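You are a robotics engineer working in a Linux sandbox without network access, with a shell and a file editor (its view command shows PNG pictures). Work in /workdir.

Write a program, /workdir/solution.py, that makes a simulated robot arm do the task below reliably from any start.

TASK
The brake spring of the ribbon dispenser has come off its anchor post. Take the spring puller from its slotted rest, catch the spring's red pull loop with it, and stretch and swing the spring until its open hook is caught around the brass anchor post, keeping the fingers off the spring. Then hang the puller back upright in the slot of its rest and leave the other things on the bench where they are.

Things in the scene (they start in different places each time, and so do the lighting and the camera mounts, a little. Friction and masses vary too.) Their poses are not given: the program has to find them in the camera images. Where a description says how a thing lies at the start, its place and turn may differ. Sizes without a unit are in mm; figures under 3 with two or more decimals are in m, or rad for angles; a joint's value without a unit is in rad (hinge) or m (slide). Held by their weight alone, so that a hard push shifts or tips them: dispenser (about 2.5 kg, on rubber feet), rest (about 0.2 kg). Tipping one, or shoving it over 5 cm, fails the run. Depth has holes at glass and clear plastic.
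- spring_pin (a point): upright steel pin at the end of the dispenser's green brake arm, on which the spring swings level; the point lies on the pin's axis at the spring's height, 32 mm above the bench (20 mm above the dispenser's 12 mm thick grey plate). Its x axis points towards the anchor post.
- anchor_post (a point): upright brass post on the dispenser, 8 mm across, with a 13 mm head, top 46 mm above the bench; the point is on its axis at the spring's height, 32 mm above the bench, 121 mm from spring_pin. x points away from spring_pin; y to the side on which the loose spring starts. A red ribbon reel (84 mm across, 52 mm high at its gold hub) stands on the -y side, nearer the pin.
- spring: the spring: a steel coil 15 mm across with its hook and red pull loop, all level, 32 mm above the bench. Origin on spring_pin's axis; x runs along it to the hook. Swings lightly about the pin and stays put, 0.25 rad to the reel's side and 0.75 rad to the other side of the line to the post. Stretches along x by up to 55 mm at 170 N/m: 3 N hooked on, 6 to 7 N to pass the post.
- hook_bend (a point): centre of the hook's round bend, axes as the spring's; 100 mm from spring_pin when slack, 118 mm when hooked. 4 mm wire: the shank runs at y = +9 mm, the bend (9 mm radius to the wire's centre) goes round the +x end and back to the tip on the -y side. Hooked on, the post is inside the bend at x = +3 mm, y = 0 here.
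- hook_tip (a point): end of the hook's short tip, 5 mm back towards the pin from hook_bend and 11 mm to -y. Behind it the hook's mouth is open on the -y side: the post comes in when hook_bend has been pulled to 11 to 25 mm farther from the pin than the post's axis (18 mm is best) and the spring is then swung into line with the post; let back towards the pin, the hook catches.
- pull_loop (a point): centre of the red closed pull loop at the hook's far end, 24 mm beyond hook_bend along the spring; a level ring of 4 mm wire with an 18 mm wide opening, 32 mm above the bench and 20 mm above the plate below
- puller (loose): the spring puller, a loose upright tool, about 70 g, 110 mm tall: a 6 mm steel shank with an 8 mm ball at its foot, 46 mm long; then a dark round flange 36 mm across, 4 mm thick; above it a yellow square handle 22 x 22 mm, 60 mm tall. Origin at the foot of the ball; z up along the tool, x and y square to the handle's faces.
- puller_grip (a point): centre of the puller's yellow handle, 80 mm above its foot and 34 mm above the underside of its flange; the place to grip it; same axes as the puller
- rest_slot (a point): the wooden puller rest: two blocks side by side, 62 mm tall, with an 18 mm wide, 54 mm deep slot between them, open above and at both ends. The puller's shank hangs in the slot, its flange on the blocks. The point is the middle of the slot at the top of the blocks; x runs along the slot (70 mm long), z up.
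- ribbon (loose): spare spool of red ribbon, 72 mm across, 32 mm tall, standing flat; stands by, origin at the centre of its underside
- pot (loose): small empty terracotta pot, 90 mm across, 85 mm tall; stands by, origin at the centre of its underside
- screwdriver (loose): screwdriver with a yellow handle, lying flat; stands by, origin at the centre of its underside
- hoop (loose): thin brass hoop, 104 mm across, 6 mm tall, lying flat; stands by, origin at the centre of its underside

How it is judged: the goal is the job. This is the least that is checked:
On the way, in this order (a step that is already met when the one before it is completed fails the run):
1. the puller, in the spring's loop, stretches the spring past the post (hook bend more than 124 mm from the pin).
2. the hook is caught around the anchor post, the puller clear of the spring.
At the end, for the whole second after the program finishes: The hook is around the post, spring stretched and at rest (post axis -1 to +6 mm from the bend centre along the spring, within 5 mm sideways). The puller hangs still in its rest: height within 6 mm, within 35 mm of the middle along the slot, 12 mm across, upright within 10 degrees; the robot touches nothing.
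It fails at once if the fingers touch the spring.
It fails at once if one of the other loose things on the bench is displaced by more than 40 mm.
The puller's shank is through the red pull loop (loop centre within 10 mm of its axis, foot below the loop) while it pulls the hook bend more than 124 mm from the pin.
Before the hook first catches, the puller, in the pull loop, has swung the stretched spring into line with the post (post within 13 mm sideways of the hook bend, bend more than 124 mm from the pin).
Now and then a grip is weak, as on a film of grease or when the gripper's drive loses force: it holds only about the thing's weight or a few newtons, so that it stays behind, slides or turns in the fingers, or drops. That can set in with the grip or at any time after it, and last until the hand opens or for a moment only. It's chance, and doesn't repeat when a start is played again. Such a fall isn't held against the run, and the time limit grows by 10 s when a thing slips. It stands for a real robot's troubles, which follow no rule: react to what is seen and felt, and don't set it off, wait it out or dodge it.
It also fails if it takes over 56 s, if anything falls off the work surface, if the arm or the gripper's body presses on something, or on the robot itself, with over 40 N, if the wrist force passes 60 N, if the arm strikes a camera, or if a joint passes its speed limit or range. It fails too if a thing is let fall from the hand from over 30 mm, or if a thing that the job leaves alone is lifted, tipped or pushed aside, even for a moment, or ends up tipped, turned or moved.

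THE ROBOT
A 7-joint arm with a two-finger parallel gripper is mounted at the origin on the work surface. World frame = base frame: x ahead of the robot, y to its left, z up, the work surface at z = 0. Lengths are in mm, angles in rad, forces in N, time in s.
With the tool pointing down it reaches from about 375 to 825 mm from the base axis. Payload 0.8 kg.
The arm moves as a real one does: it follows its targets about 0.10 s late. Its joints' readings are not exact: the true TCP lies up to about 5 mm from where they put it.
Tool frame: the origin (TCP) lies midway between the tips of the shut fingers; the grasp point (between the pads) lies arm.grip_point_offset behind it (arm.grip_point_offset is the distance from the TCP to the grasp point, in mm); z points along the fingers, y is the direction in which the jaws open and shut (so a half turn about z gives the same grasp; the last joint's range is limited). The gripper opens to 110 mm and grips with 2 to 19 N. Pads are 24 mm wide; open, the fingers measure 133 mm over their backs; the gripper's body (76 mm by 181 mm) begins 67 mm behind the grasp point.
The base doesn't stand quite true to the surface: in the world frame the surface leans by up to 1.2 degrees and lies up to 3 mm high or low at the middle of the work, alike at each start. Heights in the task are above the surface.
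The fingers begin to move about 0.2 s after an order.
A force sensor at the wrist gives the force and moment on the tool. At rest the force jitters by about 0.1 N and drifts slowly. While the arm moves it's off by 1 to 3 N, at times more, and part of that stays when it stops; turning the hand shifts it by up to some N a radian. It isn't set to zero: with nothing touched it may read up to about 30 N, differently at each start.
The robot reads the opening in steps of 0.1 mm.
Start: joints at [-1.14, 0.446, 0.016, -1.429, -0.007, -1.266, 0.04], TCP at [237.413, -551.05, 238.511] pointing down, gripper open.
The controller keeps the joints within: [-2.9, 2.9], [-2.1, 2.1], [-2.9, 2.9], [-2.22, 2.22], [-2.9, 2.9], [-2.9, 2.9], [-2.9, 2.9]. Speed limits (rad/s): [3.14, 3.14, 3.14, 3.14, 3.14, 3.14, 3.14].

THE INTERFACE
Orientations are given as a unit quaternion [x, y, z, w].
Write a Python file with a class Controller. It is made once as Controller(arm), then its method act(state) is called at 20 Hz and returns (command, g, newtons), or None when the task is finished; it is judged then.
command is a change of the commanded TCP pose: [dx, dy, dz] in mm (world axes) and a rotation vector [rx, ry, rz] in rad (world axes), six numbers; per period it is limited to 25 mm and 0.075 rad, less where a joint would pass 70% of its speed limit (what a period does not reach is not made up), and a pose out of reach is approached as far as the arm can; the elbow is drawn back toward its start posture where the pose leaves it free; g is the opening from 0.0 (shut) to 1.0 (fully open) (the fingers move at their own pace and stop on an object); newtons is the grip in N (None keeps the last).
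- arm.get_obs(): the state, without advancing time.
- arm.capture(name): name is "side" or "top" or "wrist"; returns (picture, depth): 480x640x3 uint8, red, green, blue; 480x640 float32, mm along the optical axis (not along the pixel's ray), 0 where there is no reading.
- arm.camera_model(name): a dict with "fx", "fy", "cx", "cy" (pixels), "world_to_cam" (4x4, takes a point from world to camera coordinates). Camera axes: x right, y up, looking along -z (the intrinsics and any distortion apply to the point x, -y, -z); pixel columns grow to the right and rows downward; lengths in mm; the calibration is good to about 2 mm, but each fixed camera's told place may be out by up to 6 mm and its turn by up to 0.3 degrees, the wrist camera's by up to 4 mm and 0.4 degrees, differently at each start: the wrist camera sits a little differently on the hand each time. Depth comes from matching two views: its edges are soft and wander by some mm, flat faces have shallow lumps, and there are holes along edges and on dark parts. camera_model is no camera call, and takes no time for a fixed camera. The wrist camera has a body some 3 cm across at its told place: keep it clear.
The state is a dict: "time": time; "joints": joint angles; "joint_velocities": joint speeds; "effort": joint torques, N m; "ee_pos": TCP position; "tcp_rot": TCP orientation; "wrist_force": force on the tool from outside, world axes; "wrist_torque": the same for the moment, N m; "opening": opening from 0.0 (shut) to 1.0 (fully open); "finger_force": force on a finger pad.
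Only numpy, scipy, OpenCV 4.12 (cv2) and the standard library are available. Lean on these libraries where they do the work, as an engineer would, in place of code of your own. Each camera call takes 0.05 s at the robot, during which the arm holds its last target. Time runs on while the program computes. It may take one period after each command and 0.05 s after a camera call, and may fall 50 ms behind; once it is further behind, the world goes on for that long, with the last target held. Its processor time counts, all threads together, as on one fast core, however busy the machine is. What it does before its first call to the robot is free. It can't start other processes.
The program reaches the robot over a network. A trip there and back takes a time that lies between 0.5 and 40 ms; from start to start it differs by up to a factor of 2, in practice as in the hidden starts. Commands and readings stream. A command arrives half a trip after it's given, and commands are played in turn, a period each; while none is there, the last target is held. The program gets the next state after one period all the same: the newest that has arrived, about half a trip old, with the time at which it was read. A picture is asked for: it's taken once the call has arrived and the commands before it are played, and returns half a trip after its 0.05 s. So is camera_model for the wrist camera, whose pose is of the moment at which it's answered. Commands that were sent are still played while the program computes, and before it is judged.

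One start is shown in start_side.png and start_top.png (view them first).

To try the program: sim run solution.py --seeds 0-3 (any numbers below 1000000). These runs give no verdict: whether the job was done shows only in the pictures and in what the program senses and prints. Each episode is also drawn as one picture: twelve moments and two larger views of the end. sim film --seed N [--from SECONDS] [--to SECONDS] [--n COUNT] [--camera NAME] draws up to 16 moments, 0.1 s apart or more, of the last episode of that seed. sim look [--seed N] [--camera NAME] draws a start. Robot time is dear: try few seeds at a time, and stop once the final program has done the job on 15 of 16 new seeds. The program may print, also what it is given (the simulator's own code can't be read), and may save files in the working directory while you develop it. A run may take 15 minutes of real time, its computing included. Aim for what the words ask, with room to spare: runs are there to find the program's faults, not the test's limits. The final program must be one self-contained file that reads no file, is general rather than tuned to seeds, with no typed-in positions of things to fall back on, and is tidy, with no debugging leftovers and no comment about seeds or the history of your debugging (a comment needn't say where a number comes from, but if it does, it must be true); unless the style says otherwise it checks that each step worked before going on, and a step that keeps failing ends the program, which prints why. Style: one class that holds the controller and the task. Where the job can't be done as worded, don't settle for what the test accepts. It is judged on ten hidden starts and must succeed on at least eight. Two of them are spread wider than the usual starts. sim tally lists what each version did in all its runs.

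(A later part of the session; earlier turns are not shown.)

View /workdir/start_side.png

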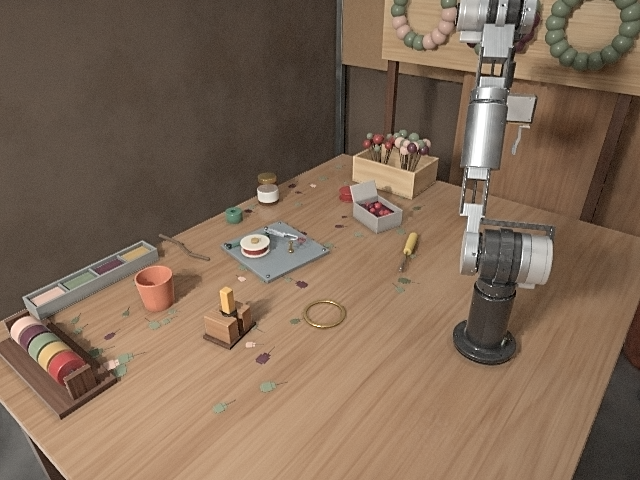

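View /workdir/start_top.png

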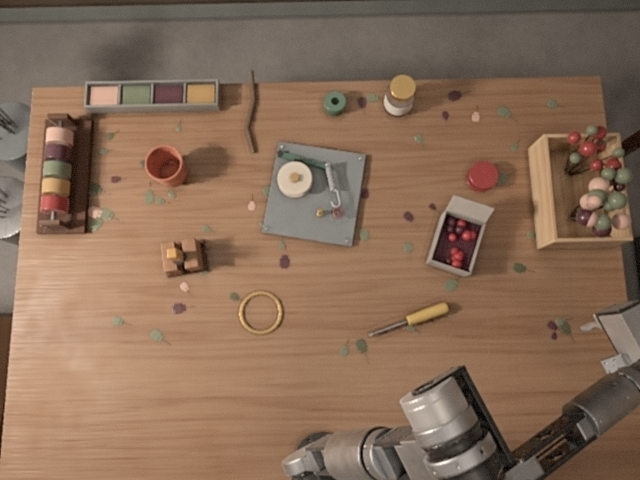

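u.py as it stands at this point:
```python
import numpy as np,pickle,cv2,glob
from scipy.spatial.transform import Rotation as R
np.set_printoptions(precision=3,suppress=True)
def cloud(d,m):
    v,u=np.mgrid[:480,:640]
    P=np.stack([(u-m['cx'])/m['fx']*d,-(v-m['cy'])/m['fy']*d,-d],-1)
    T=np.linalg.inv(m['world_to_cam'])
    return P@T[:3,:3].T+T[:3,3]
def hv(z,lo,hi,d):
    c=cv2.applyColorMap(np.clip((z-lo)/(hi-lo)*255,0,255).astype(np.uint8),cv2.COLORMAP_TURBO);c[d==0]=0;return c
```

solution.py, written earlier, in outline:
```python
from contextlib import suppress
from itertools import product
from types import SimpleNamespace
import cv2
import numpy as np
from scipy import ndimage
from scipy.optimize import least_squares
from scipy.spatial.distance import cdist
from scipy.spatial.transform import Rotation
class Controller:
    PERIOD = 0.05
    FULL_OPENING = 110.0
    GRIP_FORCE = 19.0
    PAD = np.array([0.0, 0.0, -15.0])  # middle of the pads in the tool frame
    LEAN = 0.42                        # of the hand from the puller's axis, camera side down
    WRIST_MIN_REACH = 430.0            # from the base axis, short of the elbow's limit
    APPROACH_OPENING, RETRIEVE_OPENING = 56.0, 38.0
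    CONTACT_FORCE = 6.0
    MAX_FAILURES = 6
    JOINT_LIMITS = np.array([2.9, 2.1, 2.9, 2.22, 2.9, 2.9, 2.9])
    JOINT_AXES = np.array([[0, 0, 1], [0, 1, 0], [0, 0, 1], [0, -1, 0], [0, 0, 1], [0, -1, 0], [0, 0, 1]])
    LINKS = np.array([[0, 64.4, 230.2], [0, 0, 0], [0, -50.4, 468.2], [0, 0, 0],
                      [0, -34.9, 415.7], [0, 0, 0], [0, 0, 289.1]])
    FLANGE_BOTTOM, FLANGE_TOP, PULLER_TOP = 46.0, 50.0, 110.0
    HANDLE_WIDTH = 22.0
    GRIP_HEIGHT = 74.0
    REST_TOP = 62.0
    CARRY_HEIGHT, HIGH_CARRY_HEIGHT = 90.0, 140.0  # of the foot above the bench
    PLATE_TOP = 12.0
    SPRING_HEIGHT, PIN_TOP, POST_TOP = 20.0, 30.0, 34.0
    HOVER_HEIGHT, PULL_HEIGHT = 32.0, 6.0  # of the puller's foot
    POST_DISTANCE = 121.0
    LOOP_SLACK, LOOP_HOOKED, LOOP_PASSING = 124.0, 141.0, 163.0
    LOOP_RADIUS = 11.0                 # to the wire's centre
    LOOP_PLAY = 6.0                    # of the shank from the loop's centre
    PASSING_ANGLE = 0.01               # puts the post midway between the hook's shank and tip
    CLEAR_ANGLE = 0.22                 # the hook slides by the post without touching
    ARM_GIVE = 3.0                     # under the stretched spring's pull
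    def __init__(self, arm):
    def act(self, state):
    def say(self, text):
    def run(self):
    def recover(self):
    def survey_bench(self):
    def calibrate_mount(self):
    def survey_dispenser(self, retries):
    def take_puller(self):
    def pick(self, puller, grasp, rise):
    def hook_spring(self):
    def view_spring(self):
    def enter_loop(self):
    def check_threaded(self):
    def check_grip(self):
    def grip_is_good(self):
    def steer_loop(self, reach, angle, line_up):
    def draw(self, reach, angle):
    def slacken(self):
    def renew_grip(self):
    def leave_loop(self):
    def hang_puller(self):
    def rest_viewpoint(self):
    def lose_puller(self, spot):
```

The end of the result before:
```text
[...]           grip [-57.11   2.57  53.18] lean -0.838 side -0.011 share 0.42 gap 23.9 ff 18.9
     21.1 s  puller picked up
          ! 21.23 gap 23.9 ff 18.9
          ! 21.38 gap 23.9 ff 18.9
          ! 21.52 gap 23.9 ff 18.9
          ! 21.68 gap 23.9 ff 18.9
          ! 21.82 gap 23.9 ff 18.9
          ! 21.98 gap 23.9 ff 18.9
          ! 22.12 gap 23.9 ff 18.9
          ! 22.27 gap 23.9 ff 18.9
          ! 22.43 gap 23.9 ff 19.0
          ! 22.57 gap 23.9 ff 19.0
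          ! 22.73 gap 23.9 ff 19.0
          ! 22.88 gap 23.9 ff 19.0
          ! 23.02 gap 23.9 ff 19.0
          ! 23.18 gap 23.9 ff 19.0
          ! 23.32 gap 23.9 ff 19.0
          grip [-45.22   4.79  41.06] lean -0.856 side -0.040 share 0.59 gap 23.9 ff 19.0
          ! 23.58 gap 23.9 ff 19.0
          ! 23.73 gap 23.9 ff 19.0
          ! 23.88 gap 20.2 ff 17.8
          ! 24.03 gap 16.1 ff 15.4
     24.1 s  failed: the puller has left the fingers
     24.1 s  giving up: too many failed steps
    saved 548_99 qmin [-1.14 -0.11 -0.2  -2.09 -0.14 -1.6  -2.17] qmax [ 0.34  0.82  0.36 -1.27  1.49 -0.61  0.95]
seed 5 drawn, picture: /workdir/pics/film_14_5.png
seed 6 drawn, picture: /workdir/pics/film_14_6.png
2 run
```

```bash
cd /workdir; cat > sh.py <<'E'
from u import *
import sys
rec,log,mt=pickle.load(open(f'd/r{sys.argv[1]}.pkl','rb'))
idx=[int(a) for a in sys.argv[2:]] or range(len(rec))
I=[]
for i in idx:
    im=rec[i]['im'][...,::-1].copy();cv2.putText(im,f"{i} t={rec[i]['st']['time']:.1f}",(5,25),0,.8,(255,255,255),2)
    if 'grip' in rec[i]:
        t,f=rec[i]['grip'];m=rec[i]['m']
        for z in (4,48,110):
            c=np.linalg.inv(mt)@np.r_[f+t.apply([0,0,z]),1];cv2.circle(im,(int(m['cx']+m['fx']*c[0]/-c[2]),int(m['cy']-m['fy']*c[1]/-c[2])),3,(0,255,0),-1)
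    I.append(im if len(idx)<=9 else cv2.resize(im,(480,360),interpolation=cv2.INTER_AREA))
n=3 if len(idx)<=9 else 4
while len(I)%n:I.append(I[0]*0)
cv2.imwrite('m.png',np.vstack([np.hstack(I[i:i+n]) for i in range(0,len(I),n)]))
E
python3 sh.py 631_54 2 3 4 5 6 7; cp m.png m2.png; python3 sh.py 548_99
```

View /workdir/m2.png

View /workdir/m.png

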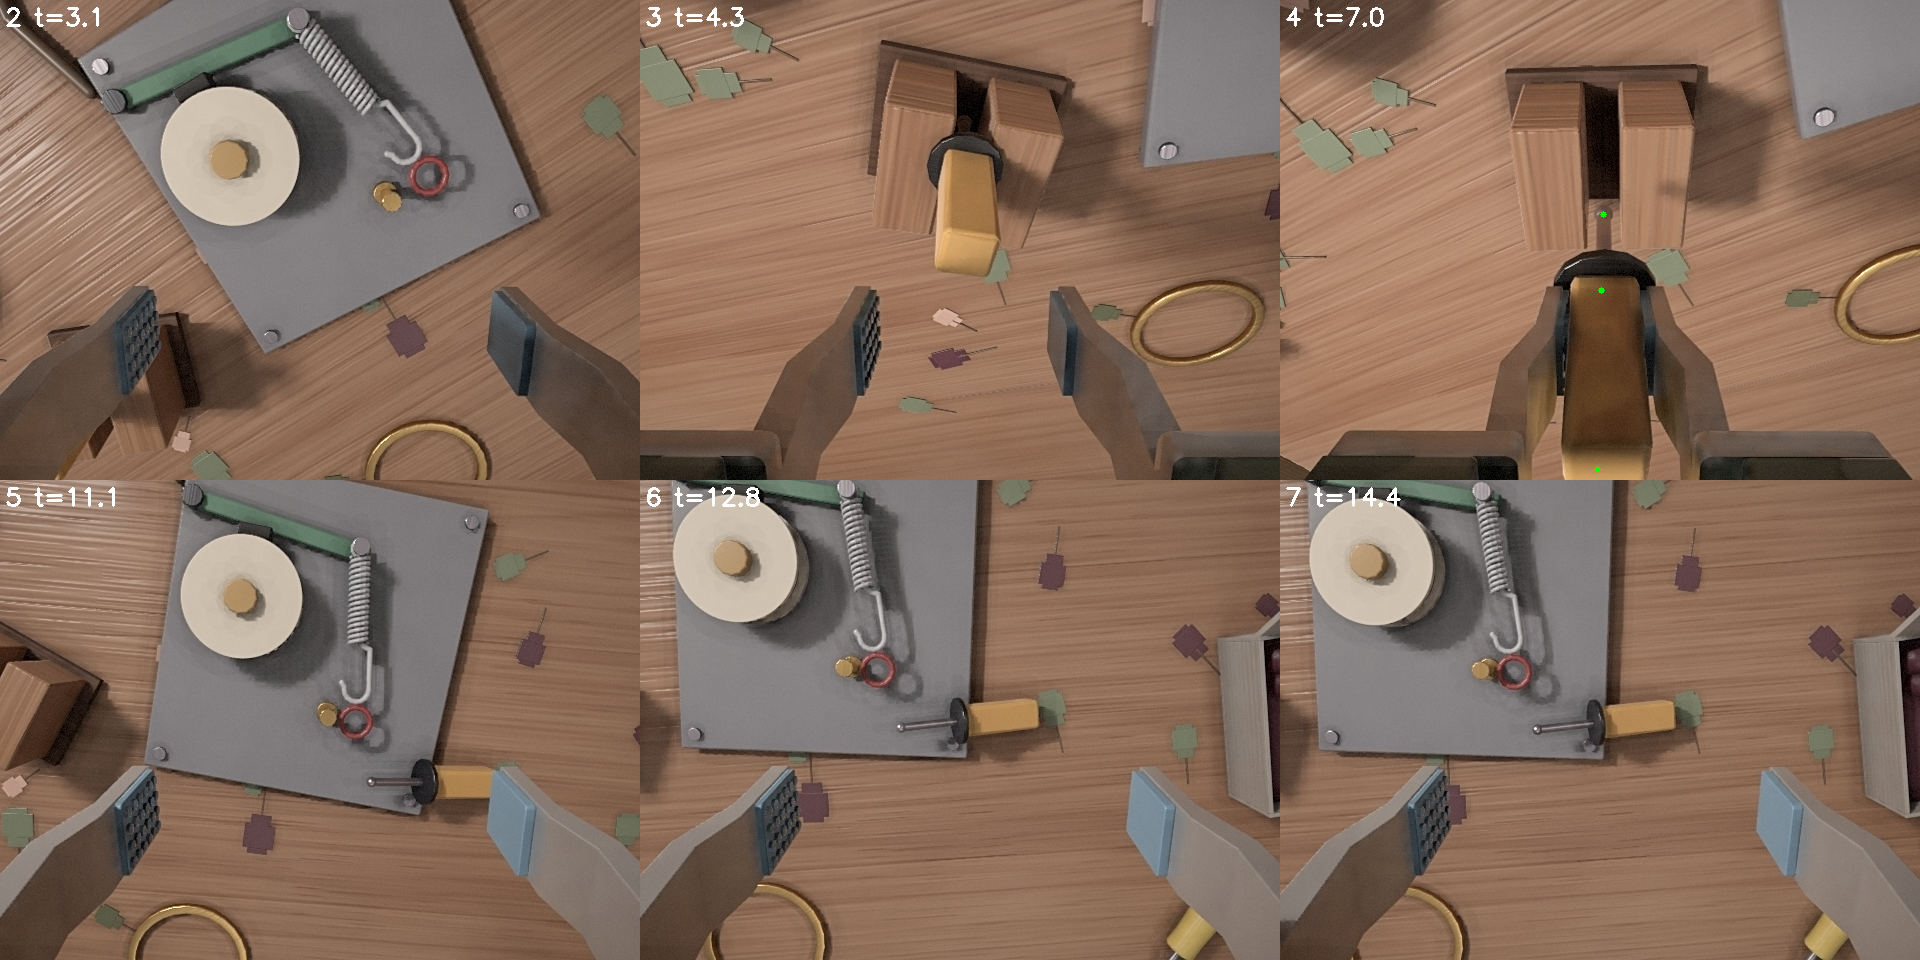

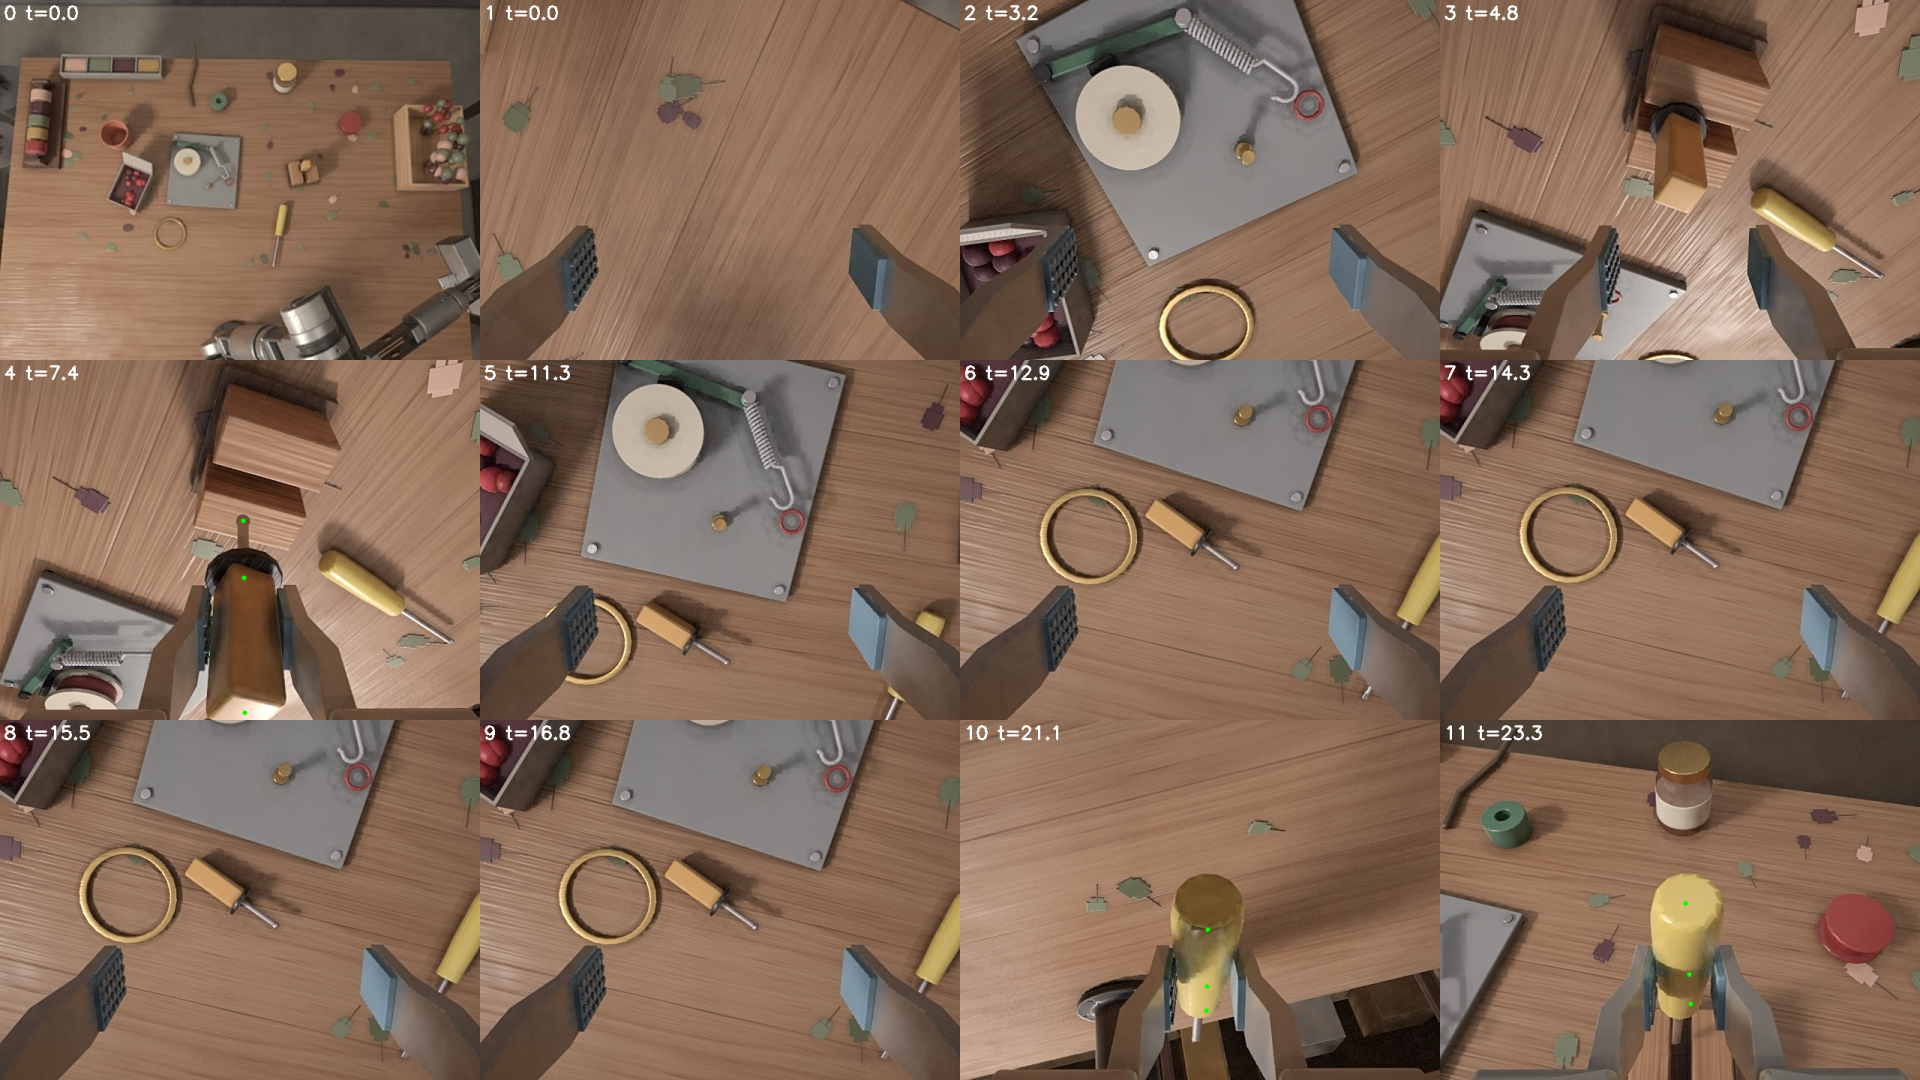

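```bash
cd /workdir; cat > off.py <<'E'
from u import *
import solution,time
from scipy.spatial.transform import Rotation
class Fake:
    def capture(s,n): return s.r['im'],s.r['d']
    def camera_model(s,n): return s.r['m']
def load(tag):
    rec,log,mt=pickle.load(open(f'd/r{tag}.pkl','rb'))
    a=Fake();c=solution.Controller(a);c.state=log[0];c.home=log[0]['joints']
    c.calibrate_mount=lambda:None
    a.r=rec[0];c.survey_bench();c.mount=mt
    T=np.eye(4);T[:3,:3]=R.from_quat(log[0]['tcp_rot']).as_matrix();T[:3,3]=log[0]['ee_pos']
    c.told_mount=np.linalg.inv(rec[1]['m']['world_to_cam']@T);c.position=T[:3,3];c.rotation=R.from_matrix(T[:3,:3])
    def view(i):
        a.r=rec[i];c.state=rec[i]['st'];return c.look()
    c.aim_camera=lambda *a:iter(());c.say=lambda t:None
    a.r=rec[2];list(c.survey_dispenser(0))
    return c,view,rec
E
cat > t1.py <<'E'
from off import *
pan=[]
for f in sorted(glob.glob('d/r*.pkl')):
    tag=f[3:-4];c,view,rec=load(tag);v=view(3)
    o=c.fit_puller
    def fp(p,t,ft):
        r=o(p,t,ft);(tu,fo),sh=r
        print(tag,'share',round(sh,2),'shift',fo-ft[0],'axis',tu.apply([0,0,1]))
        I=np.zeros((400,400,3),'u1');L=tu.inv().apply(p-fo)
        for q in L:
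            if max(abs(q[:2]))<24: I[int(200+q[1]*8),int(200+q[0]*8)]=(255,255,255) if 53<q[2]<107 else (0,160,0)
        cv2.rectangle(I,(112,112),(288,288),(0,0,255));pan.append(I);return r
    c.fit_puller=fp;c.find_hanging_puller(v)
while len(pan)%4:pan.append(pan[0]*0)
cv2.imwrite('m.png',np.vstack([np.hstack(pan[i:i+4]) for i in range(0,len(pan),4)]))
E
python3 t1.py
```

View /workdir/m.png

```text
518_-12 share 0.97 shift [ 0.582 -3.329 -0.126] axis [-0.008 -0.     1.   ]
521_38 share 0.99 shift [-2.561 -1.321  0.09 ] axis [-0.023  0.004  1.   ]
523_-16 share 0.98 shift [-0.619  2.976 -0.113] axis [-0.025 -0.007  1.   ]
547_35 share 0.97 shift [-3.535  0.062 -0.194] axis [-0.015  0.002  1.   ]
548_99 share 0.73 shift [-0.106  2.878 -0.068] axis [-0.018 -0.021  1.   ]
586_-1 share 0.98 shift [-2.976  0.355 -0.194] axis [-0.02  -0.003  1.   ]
631_54 share 0.98 shift [-3.644  0.192 -0.106] axis [-0.019 -0.003  1.   ]
```

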